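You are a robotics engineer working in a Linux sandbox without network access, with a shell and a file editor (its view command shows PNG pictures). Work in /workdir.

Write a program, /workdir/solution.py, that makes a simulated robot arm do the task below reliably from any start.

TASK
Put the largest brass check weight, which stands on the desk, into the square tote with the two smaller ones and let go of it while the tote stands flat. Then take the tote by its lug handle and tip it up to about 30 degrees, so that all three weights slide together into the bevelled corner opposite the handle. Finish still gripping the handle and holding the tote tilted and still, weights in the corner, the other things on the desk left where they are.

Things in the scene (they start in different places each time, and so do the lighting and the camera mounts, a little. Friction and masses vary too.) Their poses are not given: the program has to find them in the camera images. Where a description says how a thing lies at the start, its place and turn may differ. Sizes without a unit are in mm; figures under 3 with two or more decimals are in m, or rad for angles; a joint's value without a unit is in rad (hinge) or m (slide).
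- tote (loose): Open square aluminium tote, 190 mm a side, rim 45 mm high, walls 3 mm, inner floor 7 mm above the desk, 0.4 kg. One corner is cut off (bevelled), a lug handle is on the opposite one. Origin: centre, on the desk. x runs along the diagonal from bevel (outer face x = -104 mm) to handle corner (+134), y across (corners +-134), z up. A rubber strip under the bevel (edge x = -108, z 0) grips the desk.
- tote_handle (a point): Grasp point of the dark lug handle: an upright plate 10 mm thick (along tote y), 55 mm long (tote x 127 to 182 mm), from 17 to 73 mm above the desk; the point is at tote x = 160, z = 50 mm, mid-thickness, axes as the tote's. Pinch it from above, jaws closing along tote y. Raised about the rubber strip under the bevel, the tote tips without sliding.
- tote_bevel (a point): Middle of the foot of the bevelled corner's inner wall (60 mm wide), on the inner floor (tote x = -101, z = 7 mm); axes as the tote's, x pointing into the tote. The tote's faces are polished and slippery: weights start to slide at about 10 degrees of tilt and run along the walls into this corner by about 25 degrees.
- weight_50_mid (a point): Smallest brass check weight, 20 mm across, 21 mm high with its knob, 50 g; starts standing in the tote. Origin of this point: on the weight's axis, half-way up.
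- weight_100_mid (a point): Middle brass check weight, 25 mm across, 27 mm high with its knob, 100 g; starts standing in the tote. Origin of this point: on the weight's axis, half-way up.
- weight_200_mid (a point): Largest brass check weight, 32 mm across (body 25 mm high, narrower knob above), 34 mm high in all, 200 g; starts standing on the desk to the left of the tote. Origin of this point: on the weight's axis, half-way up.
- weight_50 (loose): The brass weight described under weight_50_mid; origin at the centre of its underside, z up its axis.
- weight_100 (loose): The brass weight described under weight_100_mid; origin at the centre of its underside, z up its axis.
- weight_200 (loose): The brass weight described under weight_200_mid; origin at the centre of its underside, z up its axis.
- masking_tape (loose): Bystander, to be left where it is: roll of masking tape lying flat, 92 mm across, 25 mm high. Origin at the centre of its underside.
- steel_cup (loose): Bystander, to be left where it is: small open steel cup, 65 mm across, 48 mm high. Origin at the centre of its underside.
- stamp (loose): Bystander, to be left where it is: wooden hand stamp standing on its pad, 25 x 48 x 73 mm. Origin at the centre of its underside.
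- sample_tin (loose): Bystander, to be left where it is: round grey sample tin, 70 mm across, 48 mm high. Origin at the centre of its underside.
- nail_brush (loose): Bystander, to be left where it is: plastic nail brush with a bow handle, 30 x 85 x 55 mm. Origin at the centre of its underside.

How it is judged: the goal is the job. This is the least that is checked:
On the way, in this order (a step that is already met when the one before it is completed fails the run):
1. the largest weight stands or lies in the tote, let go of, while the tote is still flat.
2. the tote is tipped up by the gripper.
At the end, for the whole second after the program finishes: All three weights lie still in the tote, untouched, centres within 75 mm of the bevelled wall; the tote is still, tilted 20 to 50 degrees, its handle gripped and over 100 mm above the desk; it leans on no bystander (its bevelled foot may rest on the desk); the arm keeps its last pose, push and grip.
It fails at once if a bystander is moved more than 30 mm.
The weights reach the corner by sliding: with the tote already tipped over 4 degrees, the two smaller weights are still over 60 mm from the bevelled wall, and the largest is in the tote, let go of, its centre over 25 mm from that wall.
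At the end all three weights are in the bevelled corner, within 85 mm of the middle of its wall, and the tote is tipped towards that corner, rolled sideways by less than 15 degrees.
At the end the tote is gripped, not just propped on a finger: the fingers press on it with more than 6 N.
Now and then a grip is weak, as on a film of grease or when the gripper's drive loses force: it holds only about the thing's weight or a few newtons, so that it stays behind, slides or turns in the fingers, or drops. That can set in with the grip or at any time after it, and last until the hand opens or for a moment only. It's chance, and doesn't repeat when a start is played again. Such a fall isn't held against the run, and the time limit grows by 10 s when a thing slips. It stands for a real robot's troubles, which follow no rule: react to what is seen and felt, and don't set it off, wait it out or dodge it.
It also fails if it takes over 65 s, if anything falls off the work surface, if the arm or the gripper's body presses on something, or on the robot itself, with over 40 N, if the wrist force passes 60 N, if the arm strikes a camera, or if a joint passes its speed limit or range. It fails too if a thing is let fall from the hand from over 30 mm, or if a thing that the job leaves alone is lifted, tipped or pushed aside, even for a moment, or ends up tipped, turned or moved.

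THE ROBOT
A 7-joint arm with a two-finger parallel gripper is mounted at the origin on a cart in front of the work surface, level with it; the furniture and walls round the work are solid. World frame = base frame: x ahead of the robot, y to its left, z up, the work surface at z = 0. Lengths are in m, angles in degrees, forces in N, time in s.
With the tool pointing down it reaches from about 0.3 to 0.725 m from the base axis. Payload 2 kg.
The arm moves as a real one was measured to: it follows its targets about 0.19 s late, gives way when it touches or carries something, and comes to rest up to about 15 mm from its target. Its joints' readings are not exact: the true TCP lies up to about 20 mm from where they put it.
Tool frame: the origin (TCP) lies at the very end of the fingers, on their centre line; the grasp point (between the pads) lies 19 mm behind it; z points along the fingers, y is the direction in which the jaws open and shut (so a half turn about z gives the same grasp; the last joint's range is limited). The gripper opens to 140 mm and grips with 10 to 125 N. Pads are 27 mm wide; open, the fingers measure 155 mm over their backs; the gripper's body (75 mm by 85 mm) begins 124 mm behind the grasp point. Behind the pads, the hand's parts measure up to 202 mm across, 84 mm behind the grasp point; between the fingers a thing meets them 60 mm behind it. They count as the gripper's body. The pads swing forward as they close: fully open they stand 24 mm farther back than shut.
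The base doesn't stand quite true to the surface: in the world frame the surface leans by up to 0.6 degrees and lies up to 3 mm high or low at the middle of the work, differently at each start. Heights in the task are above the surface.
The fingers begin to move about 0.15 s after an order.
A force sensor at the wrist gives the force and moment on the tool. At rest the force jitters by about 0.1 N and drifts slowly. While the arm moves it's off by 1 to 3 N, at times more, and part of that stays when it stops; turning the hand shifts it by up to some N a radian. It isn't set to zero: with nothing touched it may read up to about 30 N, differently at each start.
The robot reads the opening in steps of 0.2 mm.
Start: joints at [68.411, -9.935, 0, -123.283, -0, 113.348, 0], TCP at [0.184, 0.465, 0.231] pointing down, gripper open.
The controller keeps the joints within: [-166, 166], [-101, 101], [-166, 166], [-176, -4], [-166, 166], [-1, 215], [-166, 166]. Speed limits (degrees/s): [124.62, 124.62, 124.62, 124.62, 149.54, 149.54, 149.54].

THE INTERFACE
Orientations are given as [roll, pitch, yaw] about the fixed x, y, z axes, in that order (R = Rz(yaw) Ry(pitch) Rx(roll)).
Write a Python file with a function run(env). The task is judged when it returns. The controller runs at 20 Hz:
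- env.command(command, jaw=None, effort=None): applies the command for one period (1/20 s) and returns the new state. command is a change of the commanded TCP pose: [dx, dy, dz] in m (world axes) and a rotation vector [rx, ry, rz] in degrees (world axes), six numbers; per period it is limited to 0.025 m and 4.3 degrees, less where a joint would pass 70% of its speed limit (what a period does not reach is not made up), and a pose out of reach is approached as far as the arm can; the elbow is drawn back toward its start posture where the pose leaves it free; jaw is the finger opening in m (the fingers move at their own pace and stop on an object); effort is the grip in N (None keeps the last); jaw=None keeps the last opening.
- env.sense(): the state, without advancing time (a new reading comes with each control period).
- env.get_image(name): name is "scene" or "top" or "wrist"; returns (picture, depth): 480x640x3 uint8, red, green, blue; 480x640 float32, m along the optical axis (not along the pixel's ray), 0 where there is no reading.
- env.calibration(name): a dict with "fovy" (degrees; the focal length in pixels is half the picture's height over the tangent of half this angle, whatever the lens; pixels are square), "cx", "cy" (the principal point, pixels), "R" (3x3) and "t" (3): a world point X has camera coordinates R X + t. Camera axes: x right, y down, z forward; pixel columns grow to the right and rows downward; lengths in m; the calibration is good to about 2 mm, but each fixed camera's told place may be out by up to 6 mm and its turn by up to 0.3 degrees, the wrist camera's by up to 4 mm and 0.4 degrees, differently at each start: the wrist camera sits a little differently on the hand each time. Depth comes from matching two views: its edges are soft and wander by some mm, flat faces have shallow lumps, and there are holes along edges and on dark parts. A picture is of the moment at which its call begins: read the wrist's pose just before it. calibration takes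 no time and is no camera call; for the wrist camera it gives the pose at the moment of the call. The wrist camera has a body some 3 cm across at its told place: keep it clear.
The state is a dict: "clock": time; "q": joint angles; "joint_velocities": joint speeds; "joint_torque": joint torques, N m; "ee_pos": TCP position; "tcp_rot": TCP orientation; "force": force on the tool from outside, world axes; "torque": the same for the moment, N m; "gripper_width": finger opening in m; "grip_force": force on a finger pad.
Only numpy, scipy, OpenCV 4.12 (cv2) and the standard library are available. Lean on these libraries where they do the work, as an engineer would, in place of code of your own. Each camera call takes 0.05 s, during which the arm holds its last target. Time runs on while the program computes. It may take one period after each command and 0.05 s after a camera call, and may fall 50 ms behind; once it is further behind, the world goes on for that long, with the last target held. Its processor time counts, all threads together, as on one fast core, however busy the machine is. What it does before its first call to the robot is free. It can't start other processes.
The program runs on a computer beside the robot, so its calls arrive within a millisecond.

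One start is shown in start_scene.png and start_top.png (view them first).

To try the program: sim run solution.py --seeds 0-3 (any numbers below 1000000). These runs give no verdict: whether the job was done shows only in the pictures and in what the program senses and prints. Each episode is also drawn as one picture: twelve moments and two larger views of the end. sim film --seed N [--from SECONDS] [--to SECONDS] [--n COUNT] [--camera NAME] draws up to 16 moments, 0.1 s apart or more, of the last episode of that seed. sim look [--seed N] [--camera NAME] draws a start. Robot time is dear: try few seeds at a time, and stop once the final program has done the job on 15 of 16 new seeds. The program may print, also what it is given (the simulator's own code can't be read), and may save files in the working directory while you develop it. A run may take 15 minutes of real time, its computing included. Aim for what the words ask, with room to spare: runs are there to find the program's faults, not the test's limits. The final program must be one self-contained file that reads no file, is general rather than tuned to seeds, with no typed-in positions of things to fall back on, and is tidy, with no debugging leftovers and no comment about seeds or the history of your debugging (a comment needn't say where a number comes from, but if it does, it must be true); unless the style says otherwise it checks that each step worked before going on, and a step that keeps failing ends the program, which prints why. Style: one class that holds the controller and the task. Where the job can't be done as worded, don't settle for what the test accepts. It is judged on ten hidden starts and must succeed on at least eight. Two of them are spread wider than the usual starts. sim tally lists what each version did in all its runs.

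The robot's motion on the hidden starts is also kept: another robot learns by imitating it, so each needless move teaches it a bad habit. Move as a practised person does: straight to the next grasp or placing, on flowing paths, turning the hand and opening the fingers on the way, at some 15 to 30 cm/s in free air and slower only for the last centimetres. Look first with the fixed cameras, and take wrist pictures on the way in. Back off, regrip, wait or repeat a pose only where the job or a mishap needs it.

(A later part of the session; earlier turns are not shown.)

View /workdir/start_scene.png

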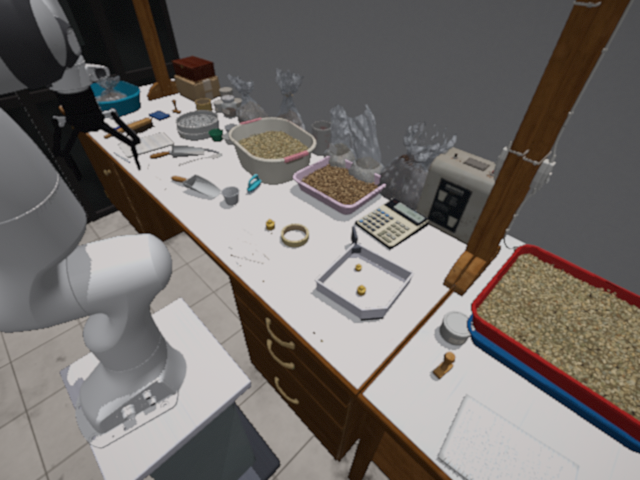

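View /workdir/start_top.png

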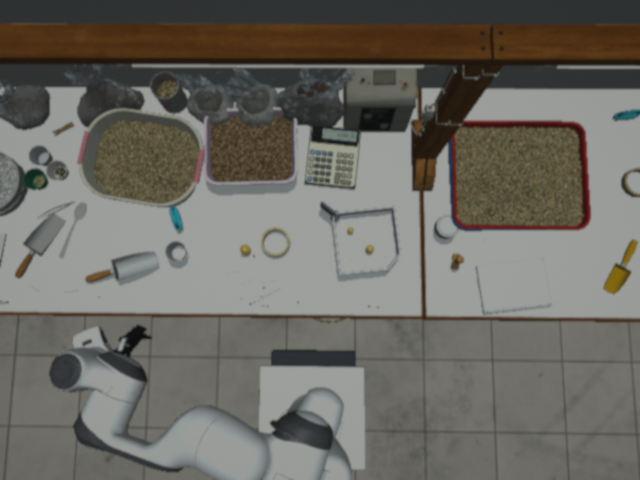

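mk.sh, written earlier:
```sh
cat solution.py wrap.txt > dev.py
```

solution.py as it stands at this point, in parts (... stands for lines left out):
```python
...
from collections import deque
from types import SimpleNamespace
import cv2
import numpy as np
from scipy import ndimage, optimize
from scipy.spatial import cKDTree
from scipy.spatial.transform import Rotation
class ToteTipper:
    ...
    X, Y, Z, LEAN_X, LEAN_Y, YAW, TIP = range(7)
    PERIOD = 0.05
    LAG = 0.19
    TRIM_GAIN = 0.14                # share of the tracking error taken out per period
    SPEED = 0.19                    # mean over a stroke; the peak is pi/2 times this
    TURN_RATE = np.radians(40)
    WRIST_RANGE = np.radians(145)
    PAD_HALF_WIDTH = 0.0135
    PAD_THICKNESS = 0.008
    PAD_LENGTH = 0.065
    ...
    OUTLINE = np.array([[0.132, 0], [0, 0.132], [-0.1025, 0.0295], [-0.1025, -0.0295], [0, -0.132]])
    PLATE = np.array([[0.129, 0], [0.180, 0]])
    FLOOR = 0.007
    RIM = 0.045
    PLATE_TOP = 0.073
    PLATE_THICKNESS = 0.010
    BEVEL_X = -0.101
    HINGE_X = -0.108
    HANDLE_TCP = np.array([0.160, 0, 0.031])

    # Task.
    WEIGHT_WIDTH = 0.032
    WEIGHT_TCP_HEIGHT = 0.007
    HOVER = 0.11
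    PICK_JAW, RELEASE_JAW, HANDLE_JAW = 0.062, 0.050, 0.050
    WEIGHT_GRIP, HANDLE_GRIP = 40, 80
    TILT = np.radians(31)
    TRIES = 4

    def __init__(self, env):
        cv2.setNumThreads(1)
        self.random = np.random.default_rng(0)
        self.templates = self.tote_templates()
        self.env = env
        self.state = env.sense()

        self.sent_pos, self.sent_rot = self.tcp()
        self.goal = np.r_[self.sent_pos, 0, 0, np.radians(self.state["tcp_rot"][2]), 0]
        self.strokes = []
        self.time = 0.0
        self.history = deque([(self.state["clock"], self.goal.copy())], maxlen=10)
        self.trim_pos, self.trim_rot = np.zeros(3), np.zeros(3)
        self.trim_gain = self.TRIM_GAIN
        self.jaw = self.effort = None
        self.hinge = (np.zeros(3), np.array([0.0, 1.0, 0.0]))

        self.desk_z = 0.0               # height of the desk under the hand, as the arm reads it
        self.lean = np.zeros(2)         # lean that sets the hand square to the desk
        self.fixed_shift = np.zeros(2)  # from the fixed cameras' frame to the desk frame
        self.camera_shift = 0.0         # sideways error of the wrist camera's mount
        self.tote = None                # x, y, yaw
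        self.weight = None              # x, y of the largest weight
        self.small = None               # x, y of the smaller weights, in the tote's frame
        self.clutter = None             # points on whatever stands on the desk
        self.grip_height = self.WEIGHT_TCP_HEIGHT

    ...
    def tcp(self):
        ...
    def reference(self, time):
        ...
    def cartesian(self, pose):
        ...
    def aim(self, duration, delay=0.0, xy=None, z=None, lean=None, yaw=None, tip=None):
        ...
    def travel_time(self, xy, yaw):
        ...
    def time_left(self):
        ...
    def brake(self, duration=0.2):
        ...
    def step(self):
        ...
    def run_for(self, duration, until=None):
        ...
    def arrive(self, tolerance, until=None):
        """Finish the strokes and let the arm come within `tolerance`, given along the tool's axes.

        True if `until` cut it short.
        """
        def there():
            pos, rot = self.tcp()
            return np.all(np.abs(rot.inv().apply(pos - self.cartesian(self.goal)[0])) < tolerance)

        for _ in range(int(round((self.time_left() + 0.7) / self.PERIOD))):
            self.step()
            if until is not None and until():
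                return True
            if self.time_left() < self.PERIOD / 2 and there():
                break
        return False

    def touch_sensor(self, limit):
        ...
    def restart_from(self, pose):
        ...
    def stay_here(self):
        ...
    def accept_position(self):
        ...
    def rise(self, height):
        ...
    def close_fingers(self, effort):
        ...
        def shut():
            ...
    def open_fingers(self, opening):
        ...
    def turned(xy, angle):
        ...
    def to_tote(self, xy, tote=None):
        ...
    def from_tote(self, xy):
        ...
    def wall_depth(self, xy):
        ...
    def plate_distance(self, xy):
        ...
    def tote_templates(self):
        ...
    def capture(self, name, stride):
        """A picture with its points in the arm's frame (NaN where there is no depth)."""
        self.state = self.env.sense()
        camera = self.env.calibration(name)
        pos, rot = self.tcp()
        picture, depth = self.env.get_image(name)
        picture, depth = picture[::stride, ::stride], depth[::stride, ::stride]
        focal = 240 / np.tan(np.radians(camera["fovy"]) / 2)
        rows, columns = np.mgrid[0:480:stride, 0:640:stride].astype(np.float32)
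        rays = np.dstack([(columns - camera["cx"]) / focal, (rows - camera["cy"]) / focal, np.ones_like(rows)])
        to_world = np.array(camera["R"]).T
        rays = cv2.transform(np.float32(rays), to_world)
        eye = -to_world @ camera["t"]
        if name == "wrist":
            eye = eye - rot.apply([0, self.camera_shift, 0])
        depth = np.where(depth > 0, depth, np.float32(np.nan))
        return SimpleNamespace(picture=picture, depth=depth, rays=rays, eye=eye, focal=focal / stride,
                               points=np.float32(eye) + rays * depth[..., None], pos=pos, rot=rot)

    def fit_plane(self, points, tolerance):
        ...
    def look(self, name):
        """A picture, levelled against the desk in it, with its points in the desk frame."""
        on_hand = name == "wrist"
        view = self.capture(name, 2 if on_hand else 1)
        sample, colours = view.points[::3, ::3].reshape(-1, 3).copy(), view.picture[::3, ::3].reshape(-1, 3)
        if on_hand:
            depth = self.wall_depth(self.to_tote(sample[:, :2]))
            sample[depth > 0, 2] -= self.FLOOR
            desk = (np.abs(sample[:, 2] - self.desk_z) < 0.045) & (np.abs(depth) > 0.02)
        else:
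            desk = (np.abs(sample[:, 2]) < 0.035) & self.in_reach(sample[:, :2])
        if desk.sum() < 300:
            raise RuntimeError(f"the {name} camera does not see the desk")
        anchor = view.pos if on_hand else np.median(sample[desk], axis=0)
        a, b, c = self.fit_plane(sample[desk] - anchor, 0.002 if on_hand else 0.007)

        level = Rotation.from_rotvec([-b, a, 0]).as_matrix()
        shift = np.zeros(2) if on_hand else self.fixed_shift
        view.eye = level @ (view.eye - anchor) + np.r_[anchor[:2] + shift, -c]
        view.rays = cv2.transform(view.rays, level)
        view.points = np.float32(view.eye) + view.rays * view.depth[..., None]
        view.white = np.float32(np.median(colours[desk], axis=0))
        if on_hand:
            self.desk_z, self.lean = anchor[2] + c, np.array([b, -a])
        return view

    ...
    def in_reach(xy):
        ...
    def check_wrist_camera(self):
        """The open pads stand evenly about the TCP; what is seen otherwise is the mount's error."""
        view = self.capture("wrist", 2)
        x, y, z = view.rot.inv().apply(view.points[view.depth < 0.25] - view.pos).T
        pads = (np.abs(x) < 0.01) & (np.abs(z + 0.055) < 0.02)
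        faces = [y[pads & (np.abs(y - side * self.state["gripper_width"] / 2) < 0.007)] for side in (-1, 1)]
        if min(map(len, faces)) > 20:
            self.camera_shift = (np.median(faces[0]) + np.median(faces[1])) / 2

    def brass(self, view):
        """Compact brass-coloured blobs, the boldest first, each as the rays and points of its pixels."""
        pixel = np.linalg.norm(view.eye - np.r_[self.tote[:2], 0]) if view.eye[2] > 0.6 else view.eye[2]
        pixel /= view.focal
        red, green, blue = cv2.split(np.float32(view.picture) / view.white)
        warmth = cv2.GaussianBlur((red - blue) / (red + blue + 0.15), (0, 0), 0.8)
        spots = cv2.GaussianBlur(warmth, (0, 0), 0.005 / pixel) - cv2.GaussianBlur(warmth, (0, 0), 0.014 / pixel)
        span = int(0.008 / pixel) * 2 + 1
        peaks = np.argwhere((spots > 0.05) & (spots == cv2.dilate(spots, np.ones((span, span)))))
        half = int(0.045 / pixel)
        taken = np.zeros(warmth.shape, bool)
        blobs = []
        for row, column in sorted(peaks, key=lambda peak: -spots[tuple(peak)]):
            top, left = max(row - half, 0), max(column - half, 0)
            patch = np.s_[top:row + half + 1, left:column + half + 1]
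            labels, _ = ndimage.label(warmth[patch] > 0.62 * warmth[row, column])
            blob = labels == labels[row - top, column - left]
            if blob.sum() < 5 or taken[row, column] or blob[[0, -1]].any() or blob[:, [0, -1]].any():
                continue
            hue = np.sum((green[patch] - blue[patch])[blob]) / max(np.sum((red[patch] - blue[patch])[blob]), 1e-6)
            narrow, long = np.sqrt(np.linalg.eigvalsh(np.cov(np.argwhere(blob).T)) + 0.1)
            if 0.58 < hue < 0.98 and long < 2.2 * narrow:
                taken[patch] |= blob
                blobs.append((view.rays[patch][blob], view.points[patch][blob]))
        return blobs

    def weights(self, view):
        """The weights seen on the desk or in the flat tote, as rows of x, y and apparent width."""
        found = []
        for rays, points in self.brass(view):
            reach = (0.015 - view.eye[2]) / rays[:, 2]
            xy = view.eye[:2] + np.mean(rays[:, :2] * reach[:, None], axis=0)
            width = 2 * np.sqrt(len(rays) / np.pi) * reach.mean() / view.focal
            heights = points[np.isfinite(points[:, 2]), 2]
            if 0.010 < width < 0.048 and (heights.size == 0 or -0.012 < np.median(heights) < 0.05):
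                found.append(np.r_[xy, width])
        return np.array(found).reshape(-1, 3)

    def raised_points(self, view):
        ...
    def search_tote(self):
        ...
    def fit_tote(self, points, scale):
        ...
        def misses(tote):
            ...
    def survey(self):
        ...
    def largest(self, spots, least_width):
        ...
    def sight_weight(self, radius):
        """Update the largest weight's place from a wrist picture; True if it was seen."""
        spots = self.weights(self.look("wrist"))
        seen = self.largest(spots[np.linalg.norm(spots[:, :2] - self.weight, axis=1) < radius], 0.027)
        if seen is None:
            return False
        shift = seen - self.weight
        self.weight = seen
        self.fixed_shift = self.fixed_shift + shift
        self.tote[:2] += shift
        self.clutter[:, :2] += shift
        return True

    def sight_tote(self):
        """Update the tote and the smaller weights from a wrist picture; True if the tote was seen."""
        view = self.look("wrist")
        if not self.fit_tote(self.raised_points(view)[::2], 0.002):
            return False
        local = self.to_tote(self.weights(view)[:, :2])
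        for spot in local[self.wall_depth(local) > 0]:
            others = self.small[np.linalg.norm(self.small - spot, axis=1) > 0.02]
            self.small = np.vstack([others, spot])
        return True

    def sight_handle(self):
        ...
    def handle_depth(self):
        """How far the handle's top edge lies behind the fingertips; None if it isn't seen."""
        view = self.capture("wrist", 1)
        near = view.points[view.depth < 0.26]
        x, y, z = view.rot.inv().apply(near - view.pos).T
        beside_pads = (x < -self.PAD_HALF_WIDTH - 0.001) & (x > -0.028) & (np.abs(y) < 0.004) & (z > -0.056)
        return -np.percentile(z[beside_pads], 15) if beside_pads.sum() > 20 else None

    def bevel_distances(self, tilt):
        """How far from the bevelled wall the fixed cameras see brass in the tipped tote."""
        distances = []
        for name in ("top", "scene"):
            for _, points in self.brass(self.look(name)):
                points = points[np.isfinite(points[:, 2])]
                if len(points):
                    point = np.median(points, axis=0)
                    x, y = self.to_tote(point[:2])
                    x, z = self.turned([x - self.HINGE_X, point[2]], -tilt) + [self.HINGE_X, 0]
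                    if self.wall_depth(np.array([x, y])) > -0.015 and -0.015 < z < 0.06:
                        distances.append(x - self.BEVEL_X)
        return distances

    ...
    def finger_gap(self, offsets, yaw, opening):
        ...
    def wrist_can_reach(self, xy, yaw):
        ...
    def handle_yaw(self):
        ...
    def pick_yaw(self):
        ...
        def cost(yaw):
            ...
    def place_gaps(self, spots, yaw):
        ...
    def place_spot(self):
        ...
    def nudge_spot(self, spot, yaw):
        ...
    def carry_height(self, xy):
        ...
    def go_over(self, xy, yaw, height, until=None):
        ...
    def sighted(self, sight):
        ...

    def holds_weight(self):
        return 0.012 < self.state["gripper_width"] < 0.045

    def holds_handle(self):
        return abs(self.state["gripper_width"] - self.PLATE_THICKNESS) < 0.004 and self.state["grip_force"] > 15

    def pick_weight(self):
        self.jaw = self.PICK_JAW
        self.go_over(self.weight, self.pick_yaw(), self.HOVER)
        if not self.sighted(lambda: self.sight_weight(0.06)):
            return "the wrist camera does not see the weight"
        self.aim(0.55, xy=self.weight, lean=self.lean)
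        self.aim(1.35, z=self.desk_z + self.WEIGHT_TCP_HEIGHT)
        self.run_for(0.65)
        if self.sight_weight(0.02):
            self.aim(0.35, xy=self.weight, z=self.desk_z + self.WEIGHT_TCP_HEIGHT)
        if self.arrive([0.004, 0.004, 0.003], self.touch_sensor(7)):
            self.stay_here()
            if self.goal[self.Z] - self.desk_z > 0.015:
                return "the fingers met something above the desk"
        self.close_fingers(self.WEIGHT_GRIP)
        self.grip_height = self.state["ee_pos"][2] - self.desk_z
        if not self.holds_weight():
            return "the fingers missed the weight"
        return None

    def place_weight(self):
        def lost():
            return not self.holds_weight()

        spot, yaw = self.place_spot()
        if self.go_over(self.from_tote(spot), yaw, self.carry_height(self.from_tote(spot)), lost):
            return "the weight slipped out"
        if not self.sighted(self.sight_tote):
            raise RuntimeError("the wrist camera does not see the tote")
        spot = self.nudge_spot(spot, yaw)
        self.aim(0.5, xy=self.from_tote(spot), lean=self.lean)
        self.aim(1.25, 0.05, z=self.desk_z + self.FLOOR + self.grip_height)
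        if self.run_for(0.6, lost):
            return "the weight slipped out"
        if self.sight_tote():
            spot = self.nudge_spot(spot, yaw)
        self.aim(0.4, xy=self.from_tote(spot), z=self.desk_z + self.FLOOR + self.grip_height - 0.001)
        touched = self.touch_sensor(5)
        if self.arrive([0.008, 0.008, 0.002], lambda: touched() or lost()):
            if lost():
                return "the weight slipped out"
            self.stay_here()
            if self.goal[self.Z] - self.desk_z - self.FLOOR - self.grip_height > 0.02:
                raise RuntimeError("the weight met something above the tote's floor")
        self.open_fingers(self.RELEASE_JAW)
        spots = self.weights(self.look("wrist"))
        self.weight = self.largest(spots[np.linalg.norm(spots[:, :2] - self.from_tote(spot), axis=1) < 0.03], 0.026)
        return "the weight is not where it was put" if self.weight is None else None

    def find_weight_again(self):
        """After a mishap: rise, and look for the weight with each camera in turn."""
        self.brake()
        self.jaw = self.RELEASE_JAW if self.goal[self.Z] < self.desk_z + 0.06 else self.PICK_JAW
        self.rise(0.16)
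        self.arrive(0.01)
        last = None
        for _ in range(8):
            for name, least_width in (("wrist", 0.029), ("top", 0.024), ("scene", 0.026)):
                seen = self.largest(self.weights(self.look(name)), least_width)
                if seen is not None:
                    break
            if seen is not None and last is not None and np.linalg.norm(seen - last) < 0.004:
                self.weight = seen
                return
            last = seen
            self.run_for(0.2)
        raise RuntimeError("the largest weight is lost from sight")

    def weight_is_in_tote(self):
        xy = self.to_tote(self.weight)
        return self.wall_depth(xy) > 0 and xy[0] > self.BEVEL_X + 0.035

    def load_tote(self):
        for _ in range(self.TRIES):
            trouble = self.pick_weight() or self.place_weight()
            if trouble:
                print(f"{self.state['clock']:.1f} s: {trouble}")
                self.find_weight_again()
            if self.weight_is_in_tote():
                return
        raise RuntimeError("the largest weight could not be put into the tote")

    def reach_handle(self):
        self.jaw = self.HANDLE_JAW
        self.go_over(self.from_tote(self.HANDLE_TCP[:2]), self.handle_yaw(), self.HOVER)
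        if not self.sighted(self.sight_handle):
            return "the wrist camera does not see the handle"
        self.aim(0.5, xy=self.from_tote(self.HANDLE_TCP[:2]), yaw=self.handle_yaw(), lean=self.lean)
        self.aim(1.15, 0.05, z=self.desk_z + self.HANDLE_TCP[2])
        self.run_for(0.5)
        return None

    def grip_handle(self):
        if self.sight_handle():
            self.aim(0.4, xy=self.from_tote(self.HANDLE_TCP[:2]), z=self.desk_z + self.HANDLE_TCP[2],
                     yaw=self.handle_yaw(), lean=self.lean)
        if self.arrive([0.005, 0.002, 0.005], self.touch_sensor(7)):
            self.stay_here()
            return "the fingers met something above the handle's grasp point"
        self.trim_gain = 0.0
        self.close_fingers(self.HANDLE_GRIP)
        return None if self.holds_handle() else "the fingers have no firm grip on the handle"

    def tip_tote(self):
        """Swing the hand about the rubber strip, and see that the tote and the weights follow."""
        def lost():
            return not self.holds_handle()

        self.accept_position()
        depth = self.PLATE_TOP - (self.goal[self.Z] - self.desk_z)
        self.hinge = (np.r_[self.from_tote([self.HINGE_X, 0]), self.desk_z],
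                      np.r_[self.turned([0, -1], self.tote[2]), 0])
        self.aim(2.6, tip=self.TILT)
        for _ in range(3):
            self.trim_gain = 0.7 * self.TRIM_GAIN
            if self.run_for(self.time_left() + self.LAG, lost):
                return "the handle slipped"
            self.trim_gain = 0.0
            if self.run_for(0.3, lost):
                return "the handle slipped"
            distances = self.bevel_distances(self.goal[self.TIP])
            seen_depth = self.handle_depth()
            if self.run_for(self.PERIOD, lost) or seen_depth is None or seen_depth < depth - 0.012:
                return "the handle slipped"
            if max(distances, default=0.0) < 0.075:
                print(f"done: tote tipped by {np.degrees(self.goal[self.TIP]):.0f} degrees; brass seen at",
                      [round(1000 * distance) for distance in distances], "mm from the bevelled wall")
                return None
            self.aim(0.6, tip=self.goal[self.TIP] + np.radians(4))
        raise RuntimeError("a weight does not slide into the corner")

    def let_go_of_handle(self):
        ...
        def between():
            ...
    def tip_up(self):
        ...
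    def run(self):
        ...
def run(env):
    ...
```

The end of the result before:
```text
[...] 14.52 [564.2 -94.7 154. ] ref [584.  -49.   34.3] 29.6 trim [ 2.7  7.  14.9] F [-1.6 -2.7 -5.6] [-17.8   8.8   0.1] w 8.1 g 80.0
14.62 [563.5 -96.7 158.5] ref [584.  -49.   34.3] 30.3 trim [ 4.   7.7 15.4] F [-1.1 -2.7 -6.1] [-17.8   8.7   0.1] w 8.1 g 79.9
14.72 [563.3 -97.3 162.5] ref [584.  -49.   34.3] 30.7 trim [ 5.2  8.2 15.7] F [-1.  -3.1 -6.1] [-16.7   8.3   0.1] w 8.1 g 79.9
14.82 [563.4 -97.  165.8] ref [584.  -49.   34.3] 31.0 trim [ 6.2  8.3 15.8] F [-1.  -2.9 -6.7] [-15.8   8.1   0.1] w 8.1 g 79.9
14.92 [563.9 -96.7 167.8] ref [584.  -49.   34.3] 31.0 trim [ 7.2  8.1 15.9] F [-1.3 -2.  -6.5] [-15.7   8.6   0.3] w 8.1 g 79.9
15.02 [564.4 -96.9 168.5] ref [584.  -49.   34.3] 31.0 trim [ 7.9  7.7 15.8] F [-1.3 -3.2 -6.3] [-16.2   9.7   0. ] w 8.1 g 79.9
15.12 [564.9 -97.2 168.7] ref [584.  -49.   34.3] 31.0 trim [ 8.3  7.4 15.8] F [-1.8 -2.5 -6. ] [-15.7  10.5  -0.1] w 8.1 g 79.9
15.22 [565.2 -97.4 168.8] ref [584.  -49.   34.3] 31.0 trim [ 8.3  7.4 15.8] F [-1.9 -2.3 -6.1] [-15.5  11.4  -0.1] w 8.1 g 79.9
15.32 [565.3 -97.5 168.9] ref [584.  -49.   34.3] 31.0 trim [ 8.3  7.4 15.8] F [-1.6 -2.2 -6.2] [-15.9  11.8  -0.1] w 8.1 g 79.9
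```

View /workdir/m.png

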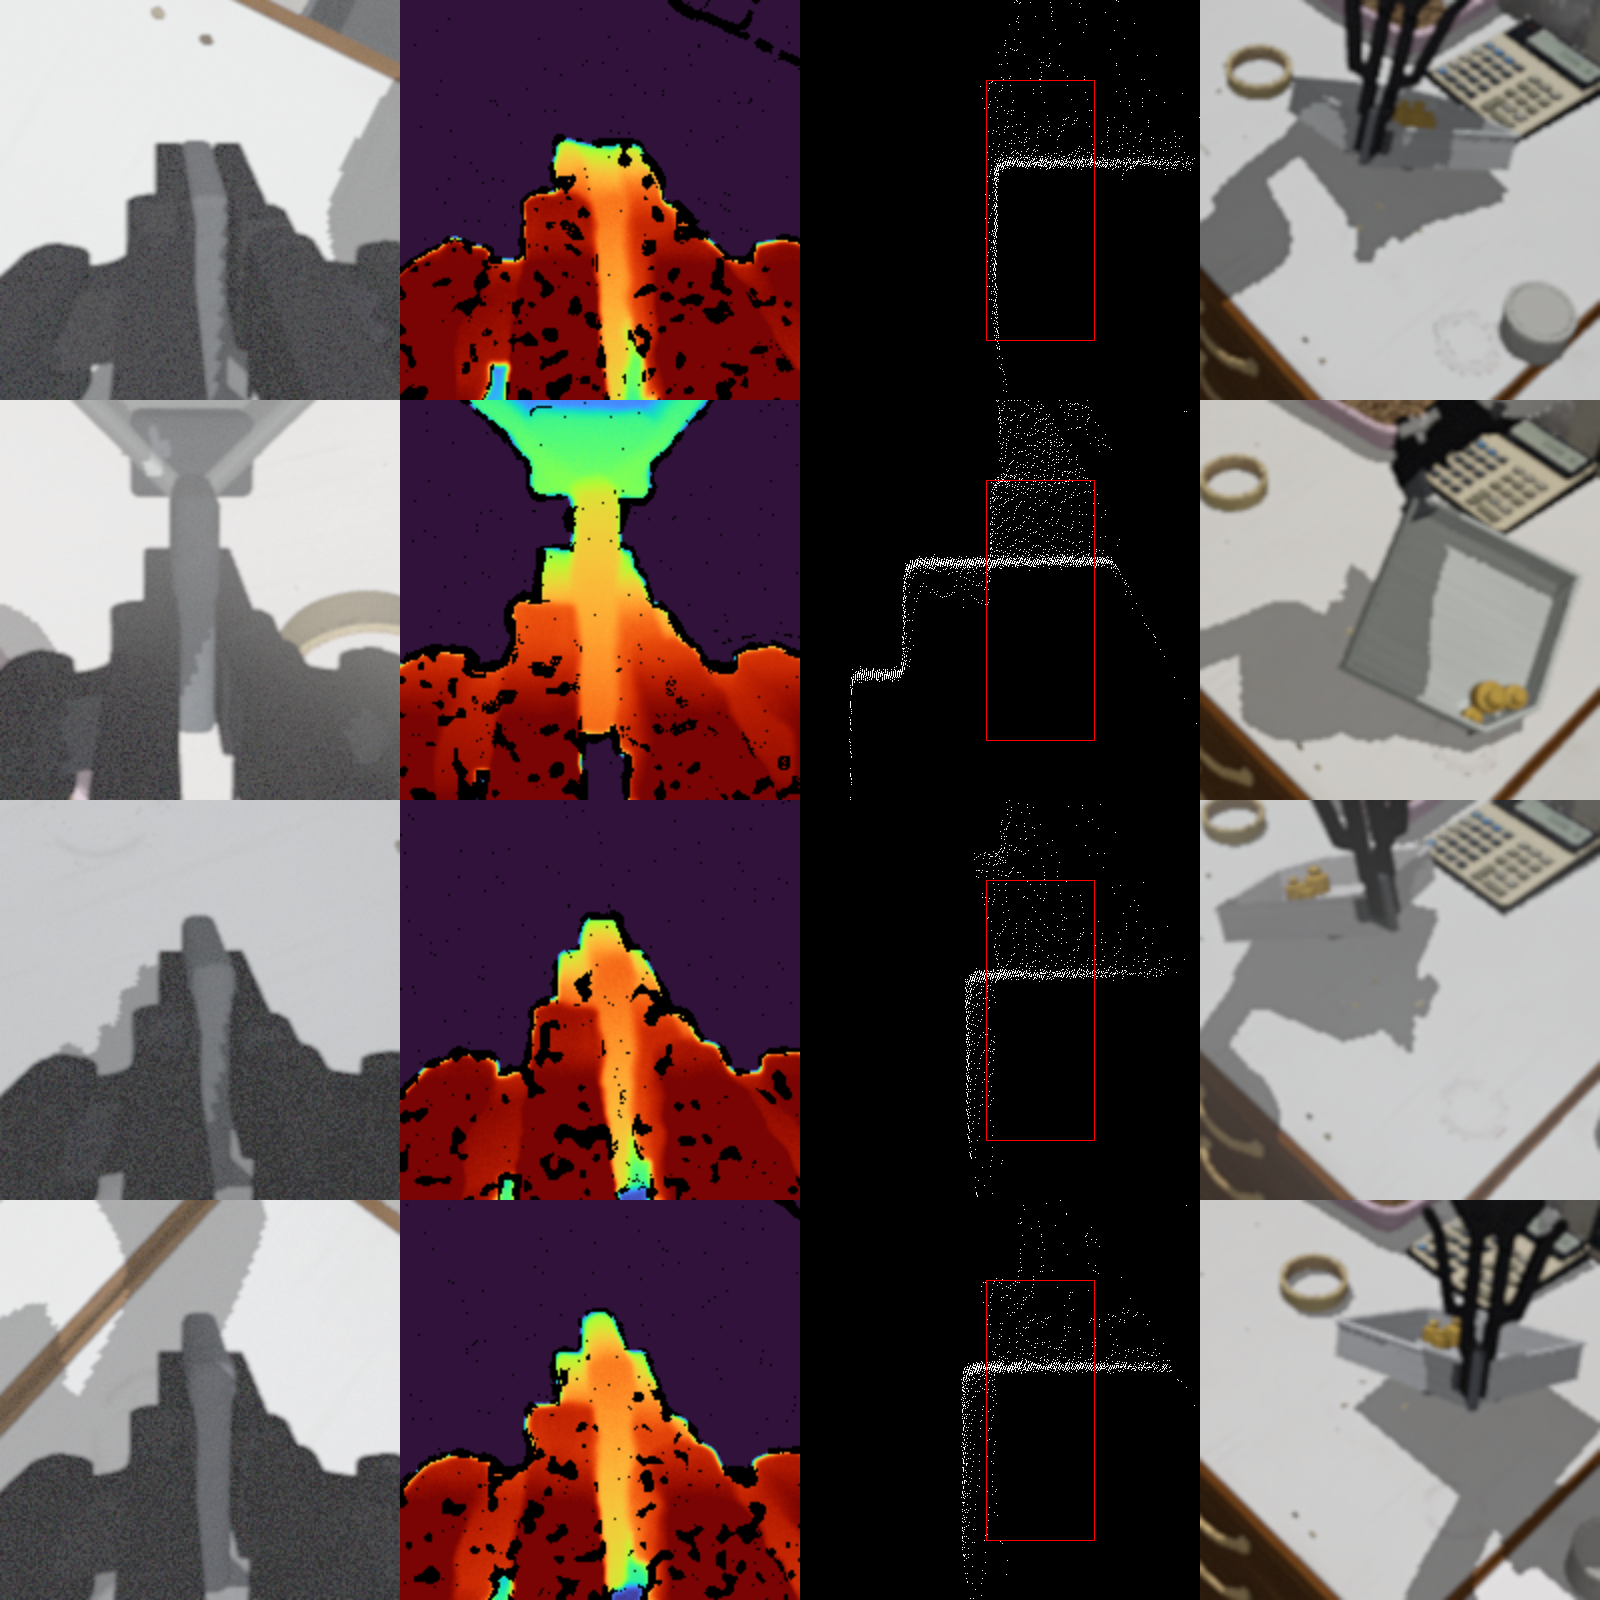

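```bash
cd /workdir; python3 - <<'E'
s=open('solution.py').read()
def rep(a,b,new):
    global s
    i=s.index(a); j=s.index(b,i); s=s[:i]+new+s[j:]
def sub(a,b):
    global s
    assert s.count(a)==1,(a,s.count(a)); s=s.replace(a,b)
sub("0.062, 0.050, 0.050","0.062, 0.050, 0.042")
sub("    WEIGHT_WIDTH = 0.032\n","")
sub("        self.camera_shift = 0.0         # sideways error of the wrist camera's mount\n",
    "        self.camera_shift = np.zeros(3)  # error of the wrist camera's mount, along the tool's axes\n")
sub("rot.apply([0, self.camera_shift, 0])","rot.apply(self.camera_shift)")
sub("        self.fixed_shift = np.zeros(2)  # from the fixed cameras' frame to the desk frame\n",
    "        self.fixed_shift = None         # from the fixed cameras' frame to the desk frame\n")
sub("shift = np.zeros(2) if on_hand else self.fixed_shift","shift = np.zeros(2) if on_hand or self.fixed_shift is None else self.fixed_shift")
sub("        self.strokes = []\n        self.time = 0.0","        self.home = self.goal.copy()\n        self.strokes = []\n        self.time = 0.0")
rep("        pads = (np.abs(x) < 0.01)","    def brass(",'''        pads = (np.abs(x) < 0.022) & (np.abs(z + 0.055) < 0.02)
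        faces = [pads & (np.abs(y - side * self.state["gripper_width"] / 2) < 0.006) for side in (-1, 1)]
        if all(face.sum() > 20 for face in faces):
            near_edge = np.mean([np.percentile(x[face], 2) for face in faces])
            middle = np.mean([np.median(y[face]) for face in faces])
            self.camera_shift[:2] = np.clip([near_edge + self.PAD_HALF_WIDTH, middle], -0.005, 0.005)

''')
sub('"""Compact brass-coloured blobs,','"""Small brass-coloured blobs,')
sub('''            narrow, long = np.sqrt(np.linalg.eigvalsh(np.cov(np.argwhere(blob).T)) + 0.1)
            if 0.58 < hue < 0.98 and long < 2.2 * narrow:
''','''            if 0.58 < hue < 0.98:
''')
rep("            xy = view.eye[:2] + np.mean(rays","        return np.array(found)",'''            outline = view.eye[:2] + rays[:, :2] * reach[:, None]
            narrow, long = np.sqrt(np.linalg.eigvalsh(np.cov(outline.T)) + 1e-6)
            width = 2 * np.sqrt(len(rays) / np.pi) * reach.mean() / view.focal
            heights = points[np.isfinite(points[:, 2]), 2]
            low = heights.size == 0 or -0.012 < np.median(heights) < 0.05
            if low and 0.010 < width < 0.048 and long < 2.6 * narrow:
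                found.append(np.r_[outline.mean(axis=0), width])
''')
rep("        shift = seen - self.weight","    def sight_tote",'''        if self.fixed_shift is None:
            self.fixed_shift = seen - self.weight
            self.tote[:2] += self.fixed_shift
            self.clutter[:, :2] += self.fixed_shift
        self.weight = seen
        return True

''')
rep("        beside_pads =","    def bevel_distances",'''        depths = -z[(np.abs(x) < 0.02) & (np.abs(y) < 0.003) & (z > -0.06)]
        if len(depths) < 40:
            return None
        counts, edges = np.histogram(depths, bins=np.arange(0, 0.061, 0.002))
        edge = depths[np.abs(depths - edges[counts.argmax()] - 0.001) < 0.003]
        return np.median(edge) if len(edge) > 0.25 * len(depths) else None

''')
sub("self.time_left() + 0.7","self.time_left() + 0.6")
sub("[0.005, 0.002, 0.005]","[0.005, 0.003, 0.005]")
rep("    def pick_weight","    def place_weight",'''    def pick_weight(self):
        in_tote = self.wall_depth(self.to_tote(self.weight)) > 0
        base = self.FLOOR if in_tote else 0.0
        self.go_over(self.weight, self.pick_yaw(), self.HOVER)
        if not self.sighted(lambda: self.sight_weight(0.06)):
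            return "the wrist camera does not see the weight"
        self.jaw = self.PICK_JAW
        self.aim(0.55, xy=self.weight, lean=self.lean)
        self.aim(1.35, z=self.desk_z + base + self.WEIGHT_TCP_HEIGHT)
        self.run_for(0.65)
        if self.sight_weight(0.02):
            self.aim(0.35, xy=self.weight, z=self.desk_z + base + self.WEIGHT_TCP_HEIGHT)
        if self.arrive([0.004, 0.004, 0.003], self.touch_sensor(7)):
            self.stay_here()
            if self.goal[self.Z] - self.desk_z - base > 0.015:
                return "the fingers met something beside the weight"
        self.close_fingers(self.WEIGHT_GRIP)
        self.grip_height = self.state["ee_pos"][2] - self.desk_z - base
        return None if self.holds_weight() else "the fingers missed the weight"

''')
sub("self.grip_height > 0.02:","self.grip_height > 0.028:")
rep("        spots = self.weights(self.look(\"wrist\"))\n        self.weight = self.largest(spots[np.linalg.norm(spots[:, :2] - self.from_tote(spot)","    def weight_is_in_tote",'''        self.weight = self.from_tote(spot)
        return None if self.sight_weight(0.03) else "the weight is not where it was put"

    def resting_weight(self):
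        """Where any camera sees the largest weight at rest; None if none does."""
        for name, least_width in (("wrist", 0.030), ("top", 0.024), ("scene", 0.026)):
            seen = self.largest(self.weights(self.look(name)), least_width)
            for _ in range(12):
                if seen is None:
                    break
                self.run_for(0.2)
                before, seen = seen, self.largest(self.weights(self.look(name)), least_width)
                if seen is not None and np.linalg.norm(seen - before) < 0.002:
                    return seen
        return None

    def find_weight_again(self):
        """After a mishap: look for the weight from here, and from farther back if the arm hides it."""
        self.brake()
        self.jaw = self.PICK_JAW if self.goal[self.Z] > self.desk_z + 0.06 else max(self.jaw, self.RELEASE_JAW)
        self.rise(self.HOVER)
        self.run_for(self.time_left() + self.LAG)
        self.jaw = self.PICK_JAW
        lookouts = [self.home[:2], self.weight]
        while (seen := self.resting_weight()) is None:
            if not lookouts:
                raise RuntimeError("the largest weight is lost from sight")
            self.go_over(lookouts.pop(), self.home[self.YAW], 2 * self.HOVER)
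            self.arrive(0.02)
        self.weight = seen

''')
sub('''        self.jaw = self.HANDLE_JAW
        self.go_over(self.from_tote(self.HANDLE_TCP[:2]), self.handle_yaw(), self.HOVER)
        if not self.sighted(self.sight_handle):
            return "the wrist camera does not see the handle"
''','''        self.go_over(self.from_tote(self.HANDLE_TCP[:2]), self.handle_yaw(), self.HOVER)
        if not self.sighted(self.sight_handle):
            return "the wrist camera does not see the handle"
        self.jaw = self.HANDLE_JAW
''')
rep("            self.trim_gain = 0.0\n            if self.run_for(0.3, lost)","            if max(distances",'''            self.trim_gain = 0.0
            depths = [self.handle_depth()]
            self.run_for(0.25, lost)
            distances = self.bevel_distances(self.goal[self.TIP])
            depths.append(self.handle_depth())
            if self.run_for(self.PERIOD, lost) or None in depths:
                return "the handle slipped"
            if depths[1] < first_depth - 0.012 or depths[1] < depths[0] - 0.002:
                return "the handle slides in the fingers"
''')
sub("        depth = self.PLATE_TOP - (self.goal","        first_depth = self.PLATE_TOP - (self.goal")
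open('solution.py','w').write(s)
w=open('wrap.txt').read()
w=w.replace("T.camera_shift*1e8","T.camera_shift[1]*1e8").replace("VERB=True","VERB=False").replace("print('tag',tag)","print('tag',tag,T.camera_shift)").replace("find_weight_again","resting_weight")
w=w.replace("        st=s.e.command(c,","        jaw,effort=fault(s,jaw,effort)\n        st=s.e.command(c,")
w+='''
def fault(s,jaw,effort): return jaw,effort
'''
open('wrap.txt','w').write(w)
E
cat > fault.txt <<'E'
FAULTS=%s
def fault(s,jaw,effort):
    T=s.T; t=T.state['clock']; d=s.__dict__
    for i,(kind,after) in enumerate(FAULTS):
        if d.get(('done',i)): continue
        e=T.WEIGHT_GRIP if kind=='w' else T.HANDLE_GRIP
        if jaw==0 and effort==e and T.state['grip_force']>20: d.setdefault(('t',i),t)
        if ('t',i) in d and t>d[('t',i)]+after:
            if t>d[('t',i)]+after+.3: d[('done',i)]=True; print('fault over',t)
            else: return (.037 if kind=='w' else .0125),effort
        break
    return jaw,effort
E
sh mk.sh; sim run dev.py --seeds 3-6; (cat dev.py; sed "s/%s/[('w',1.3),('h',1.6)]/" fault.txt) > devf.py; sim run devf.py --seeds 7-8
```

```text
seed 3: ran (15.62 s, 0.07 s of it while the program computed)
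  peaks (forces smoothed over 0.04 s; joint_speed as a share of its limit): {'wrist_N': 9.2, 'joint_speed': 0.24}
  printed:
    0.10 survey None h 0.230 tote [ 0.5472 -0.0753 -2.6581] dz 0.0000 lean [0. 0.] small [-0.006 -0.002  0.002  0.073]
    1.92 sight_weight True h 0.130 w [0.5419 0.3574] dz 0.0071 lean [-0.1 -2.4]
    2.62 sight_weight True h 0.078 w [0.5428 0.3577] dz 0.0081 lean [-0.2 -2.4]
    3.82 close_fingers None h 0.006 width 0.0287 F 40.4 err [ 0.0012  0.003  -0.0009]
    6.37 sight_tote True h 0.089 tote [ 0.5505 -0.0856 -2.6426] dz 0.0052 lean [-0.9 -1.9] small [-0.005  0.069 -0.011 -0.003]
    7.02 sight_tote True h 0.080 tote [ 0.5499 -0.0871 -2.6367] dz 0.0050 lean [-1.  -1.8] small [-0.005  0.069 -0.011 -0.003]
    8.07 open_fingers None h 0.013 width 0.0491 F 0.0 err [ 0.0001 -0.0006  0.0009]
    8.07 sight_weight True h 0.013 w [ 0.5108 -0.1088] dz 0.0048 lean [-0.9 -1.8]
    9.27 sight_handle True h 0.113 tote [ 0.5474 -0.0879 -2.6413] dz 0.0042 lean [-1.1 -1.6] small [-0.005  0.069 -0.011 -0.003]
    9.82 sight_handle True h 0.105 tote [ 0.5488 -0.086  -2.6413] dz 0.0032 lean [-1.1 -1.6] small [-0.005  0.069 -0.011 -0.003]
    11.02 close_fingers None h 0.028 width 0.0081 F 79.7 err [-0.0045 -0.002  -0.0029]
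    13.82 handle_depth 0.04457526337487544 h 0.168 
    14.22 handle_depth 0.04462585346063145 h 0.168 
    done: tote tipped by 31 degrees; brass seen at [18] mm from the bevelled wall
    tag 54802 [-0.0004 -0.0008  0.    ]
seed 4: ran (16.67 s, 0.07 s of it while the program computed)
  peaks (forces smoothed over 0.04 s; joint_speed as a share of its limit): {'wrist_N': 7.98, 'joint_speed': 0.56}
  printed:
    0.10 survey None h 0.230 tote [ 0.5227 -0.2006  2.0779] dz 0.0000 lean [0. 0.] small [-0.025 -0.024 -0.011  0.068]
    2.08 sight_weight True h 0.130 w [0.4962 0.4071] dz 0.0071 lean [-0.1 -1.2]
    2.77 sight_weight True h 0.079 w [0.4957 0.4063] dz 0.0069 lean [-0.2 -1.2]
    3.98 close_fingers None h 0.006 width 0.0293 F 39.8 err [ 0.0022  0.0027 -0.0014]
    7.17 sight_tote True h 0.108 tote [ 0.5357 -0.211   2.0747] dz 0.0067 lean [-1.2 -0.5] small [-0.015  0.068 -0.027 -0.026]
    7.83 sight_tote True h 0.087 tote [ 0.534  -0.2128  2.068 ] dz 0.0069 lean [-1.3 -0.3] small [-0.014  0.067 -0.025 -0.027]
    8.88 open_fingers None h 0.012 width 0.0493 F 0.0 err [ 0.0043 -0.0015  0.0007]
    8.88 sight_weight True h 0.013 w [ 0.5236 -0.1895] dz 0.0066 lean [-1.2 -0.3]
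    10.12 sight_handle True h 0.112 tote [ 0.5363 -0.2102  2.0731] dz 0.0066 lean [-1.3 -0.6] small [-0.014  0.067 -0.025 -0.027]
    10.68 sight_handle True h 0.105 tote [ 0.537  -0.2084  2.0725] dz 0.0063 lean [-1.1 -0.6] small [-0.014  0.067 -0.025 -0.027]
    12.07 close_fingers None h 0.029 width 0.0083 F 78.5 err [-0.0013  0.0008 -0.0022]
    14.88 handle_depth 0.043549943783231584 h 0.163 
    15.28 handle_depth 0.043611653208006404 h 0.164 
    done: tote tipped by 31 degrees; brass seen at [23] mm from the bevelled wall
    tag 68 [-0.0014 -0.0009  0.    ]
seed 5: ran (16.12 s, 0.07 s of it while the program computed)
  peaks (forces smoothed over 0.04 s; joint_speed as a share of its limit): {'wrist_N': 8.38, 'joint_speed': 0.44}
  printed:
    0.10 survey None h 0.230 tote [ 0.5354 -0.0611  1.718 ] dz 0.0000 lean [0. 0.] small [ 0.036 -0.01  -0.013  0.05 ]
    1.82 sight_weight True h 0.137 w [0.5421 0.4091] dz 0.0052 lean [ 0.3 -1.7]
    2.52 sight_weight True h 0.080 w [0.5417 0.409 ] dz 0.0061 lean [ 0.2 -1.7]
    3.72 close_fingers None h 0.006 width 0.0291 F 40.2 err [ 0.0008  0.0028 -0.0006]
    6.52 sight_tote True h 0.116 tote [ 0.5402 -0.0735  1.6983] dz 0.0009 lean [-0.6 -1. ] small [ 0.036 -0.01  -0.012  0.048]
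    7.17 sight_tote True h 0.101 tote [ 0.5399 -0.0742  1.7025] dz 0.0006 lean [-0.7 -0.9] small [ 0.036 -0.01  -0.011  0.048]
    8.22 open_fingers None h 0.014 width 0.0493 F 0.0 err [ 0.0027 -0.0003  0.0012]
    8.22 sight_weight True h 0.013 w [ 0.5626 -0.0854] dz 0.0010 lean [-0.5 -0.9]
    9.57 sight_handle True h 0.111 tote [ 0.5426 -0.0714  1.7032] dz 0.0013 lean [-0.5 -1.2] small [ 0.036 -0.01  -0.011  0.048]
    10.12 sight_handle True h 0.104 tote [ 0.5429 -0.0691  1.7014] dz 0.0014 lean [-0.4 -1.3] small [ 0.036 -0.01  -0.011  0.048]
    11.52 close_fingers None h 0.029 width 0.0083 F 78.4 err [-0.0005  0.0007 -0.0018]
    14.32 handle_depth 0.044825956430327135 h 0.163 
    14.72 handle_depth 0.04478066466752522 h 0.163 
    done: tote tipped by 31 degrees; brass seen at [27] mm from the bevelled wall
    tag 29536 [-0.0027 -0.0019  0.    ]
seed 6: ran (15.97 s, 0.07 s of it while the program computed)
  peaks (forces smoothed over 0.04 s; joint_speed as a share of its limit): {'wrist_N': 8.74, 'joint_speed': 0.31}
  printed:
    0.10 survey None h 0.230 tote [ 0.4952 -0.1772  1.7874] dz 0.0000 lean [0. 0.] small [ 0.003 -0.019  0.041  0.019]
    1.93 sight_weight True h 0.130 w [0.4862 0.2327] dz 0.0101 lean [-0.1 -1.2]
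    2.62 sight_weight True h 0.077 w [0.485  0.2324] dz 0.0103 lean [-0.1 -1.2]
    3.83 close_fingers None h 0.005 width 0.0280 F 39.5 err [ 0.0028  0.0012 -0.0016]
    6.33 sight_tote True h 0.112 tote [ 0.4989 -0.1892  1.7765] dz 0.0090 lean [-1.  -0.5] small [ 0.046  0.018  0.01  -0.021]
    6.97 sight_tote True h 0.094 tote [ 0.4972 -0.1898  1.7785] dz 0.0093 lean [-1.  -0.4] small [ 0.046  0.018  0.011 -0.022]
    8.07 open_fingers None h 0.012 width 0.0488 F 0.0 err [ 0.0027 -0.0019  0.001 ]
    8.07 sight_weight True h 0.012 w [ 0.446  -0.2058] dz 0.0096 lean [-0.8 -0.4]
    9.43 sight_handle True h 0.112 tote [ 0.5009 -0.1875  1.7752] dz 0.0095 lean [-1.  -0.6] small [ 0.046  0.018  0.011 -0.022]
    9.97 sight_handle True h 0.105 tote [ 0.5016 -0.186   1.7712] dz 0.0095 lean [-0.8 -0.7] small [ 0.046  0.018  0.011 -0.022]
    11.38 close_fingers None h 0.029 width 0.0081 F 80.0 err [-0.      0.0003 -0.0019]
    14.18 handle_depth 0.044185801514005384 h 0.163 
    14.57 handle_depth 0.04422879871949164 h 0.163 
    done: tote tipped by 31 degrees; brass seen at [32] mm from the bevelled wall
    tag 99115 [ 0.0003 -0.002   0.    ]
seed 3 drawn, picture: /workdir/pics/film_20_3.png
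seed 4 drawn, picture: /workdir/pics/film_20_4.png
seed 5 drawn, picture: /workdir/pics/film_20_5.png
seed 6 drawn, picture: /workdir/pics/film_20_6.png
4 run
seed 7: ran (18.48 s, 0.08 s of it while the program computed)
  peaks (forces smoothed over 0.04 s; joint_speed as a share of its limit): {'wrist_N': 4.82, 'joint_speed': 0.26}
  printed:
    0.10 survey None h 0.230 tote [ 0.5323  0.0287 -1.836 ] dz 0.0000 lean [0. 0.] small [ 0.016 -0.059 -0.012  0.072]
    1.68 sight_weight True h 0.138 w [0.4418 0.2723] dz 0.0085 lean [ 0.7 -1.8]
    2.38 sight_weight True h 0.079 w [0.4412 0.2726] dz 0.0090 lean [ 0.6 -1.7]
    3.58 close_fingers None h 0.006 width 0.0284 F 39.3 err [ 0.0013  0.0005 -0.0013]
    fault over 5.0833
    5.4 s: the weight slipped out
    6.28 resting_weight [ 0.5716 -0.0141] h 0.111 
    7.03 sight_handle True h 0.108 tote [ 0.5388  0.0135 -1.8194] dz 0.0064 lean [-0.4 -1.2] small [ 0.016 -0.059 -0.012  0.072]
    7.58 sight_handle True h 0.106 tote [ 0.5384  0.0141 -1.8194] dz 0.0057 lean [-0.5 -1.1] small [ 0.016 -0.059 -0.012  0.072]
    8.93 close_fingers None h 0.029 width 0.0081 F 79.7 err [-0.0002 -0.0015 -0.0018]
    10.7 s: the handle slipped
    fault over 10.7833
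    10.98 stay_here None h 0.141 
    11.33 open_fingers None h 0.143 width 0.0417 F 0.0 err [ 0.0008 -0.0013  0.0019]
    11.73 sight_handle True h 0.140 tote [ 0.541   0.0225 -1.8384] dz 0.0074 lean [-0.3 -1.3] small [ 0.016 -0.059 -0.012  0.072]
    12.28 sight_handle True h 0.101 tote [ 0.5381  0.0219 -1.8304] dz 0.0066 lean [-0.3 -1.2] small [ 0.016 -0.059 -0.012  0.072]
    13.88 close_fingers None h 0.031 width 0.0078 F 79.7 err [-0.0006  0.0003 -0.0005]
    16.68 handle_depth 0.042177117977129176 h 0.166 
    17.08 handle_depth 0.04212172772781853 h 0.166 
    done: tote tipped by 31 degrees; brass seen at [26] mm from the bevelled wall
    tag 80963 [0.0001 0.0002 0.    ]
seed 8: ran (26.02 s, 0.07 s of it while the program computed)
  peaks (forces smoothed over 0.04 s; joint_speed as a share of its limit): {'wrist_N': 5.25, 'joint_speed': 0.25}
  printed:
    0.10 survey None h 0.230 tote [ 0.5429 -0.1329  0.9657] dz 0.0000 lean [0. 0.] small [-0.02   0.061  0.06   0.031]
    1.82 sight_weight True h 0.133 w [0.5249 0.3552] dz 0.0071 lean [-0.1 -1.4]
    2.52 sight_weight True h 0.078 w [0.5246 0.3551] dz 0.0073 lean [-0.2 -1.3]
    3.72 close_fingers None h 0.006 width 0.0291 F 40.4 err [ 0.0022  0.0027 -0.0014]
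    fault over 5.2167
    5.5 s: the weight slipped out
    6.42 resting_weight [0.4227 0.2394] h 0.112 
    7.52 sight_weight True h 0.112 w [0.4277 0.2433] dz 0.0063 lean [-0.3 -1.2]
    8.22 sight_weight True h 0.091 w [0.4291 0.2438] dz 0.0062 lean [-0.1 -1.2]
    9.42 close_fingers None h 0.005 width 0.0345 F 39.7 err [-0.0001  0.     -0.0018]
    11.72 sight_tote True h 0.088 tote [ 0.5439 -0.1444  0.9517] dz 0.0069 lean [-1.  -0.7] small [ 0.06   0.031 -0.013  0.058]
    12.37 sight_tote True h 0.071 tote [ 0.5432 -0.1458  0.9518] dz 0.0069 lean [-1.1 -0.6] small [ 0.06   0.031 -0.013  0.059]
    13.37 open_fingers None h 0.012 width 0.0444 F 0.0 err [ 0.0024 -0.0002  0.001 ]
    13.37 sight_weight True h 0.012 w [ 0.5557 -0.135 ] dz 0.0067 lean [-1.  -0.6]
    14.67 sight_handle True h 0.118 tote [ 0.5456 -0.1455  0.9579] dz 0.0071 lean [-1.2 -0.8] small [ 0.06   0.031 -0.013  0.059]
    15.22 sight_handle True h 0.100 tote [ 0.5461 -0.1447  0.9545] dz 0.0071 lean [-1.2 -0.8] small [ 0.06   0.031 -0.013  0.059]
    16.97 close_fingers None h 0.028 width 0.0081 F 78.8 err [ 0.0025  0.0004 -0.0032]
    18.7 s: the handle slipped
    fault over 18.8167
    19.02 stay_here None h 0.144 
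    19.37 open_fingers None h 0.147 width 0.0417 F 0.0 err [-0.0026  0.005   0.003 ]
    19.72 sight_handle True h 0.148 tote [ 0.5421 -0.1494  0.9454] dz 0.0055 lean [-1.3 -0.4] small [ 0.06   0.031 -0.013  0.059]
    20.27 sight_handle True h 0.106 tote [ 0.5446 -0.1487  0.947 ] dz 0.0064 lean [-1.2 -0.7] small [ 0.06   0.031 -0.013  0.059]
    21.42 close_fingers None h 0.030 width 0.0081 F 79.8 err [ 0.0016 -0.0018 -0.001 ]
    24.22 handle_depth 0.04394783236046223 h 0.160 
    24.62 handle_depth 0.043951982785694815 h 0.161 
    done: tote tipped by 31 degrees; brass seen at [36, 30] mm from the bevelled wall
    tag 55969 [0.0007 0.0006 0.    ]
seed 7 drawn, picture: /workdir/pics/film_22_7.png
seed 8 drawn, picture: /workdir/pics/film_22_8.png
2 run
```

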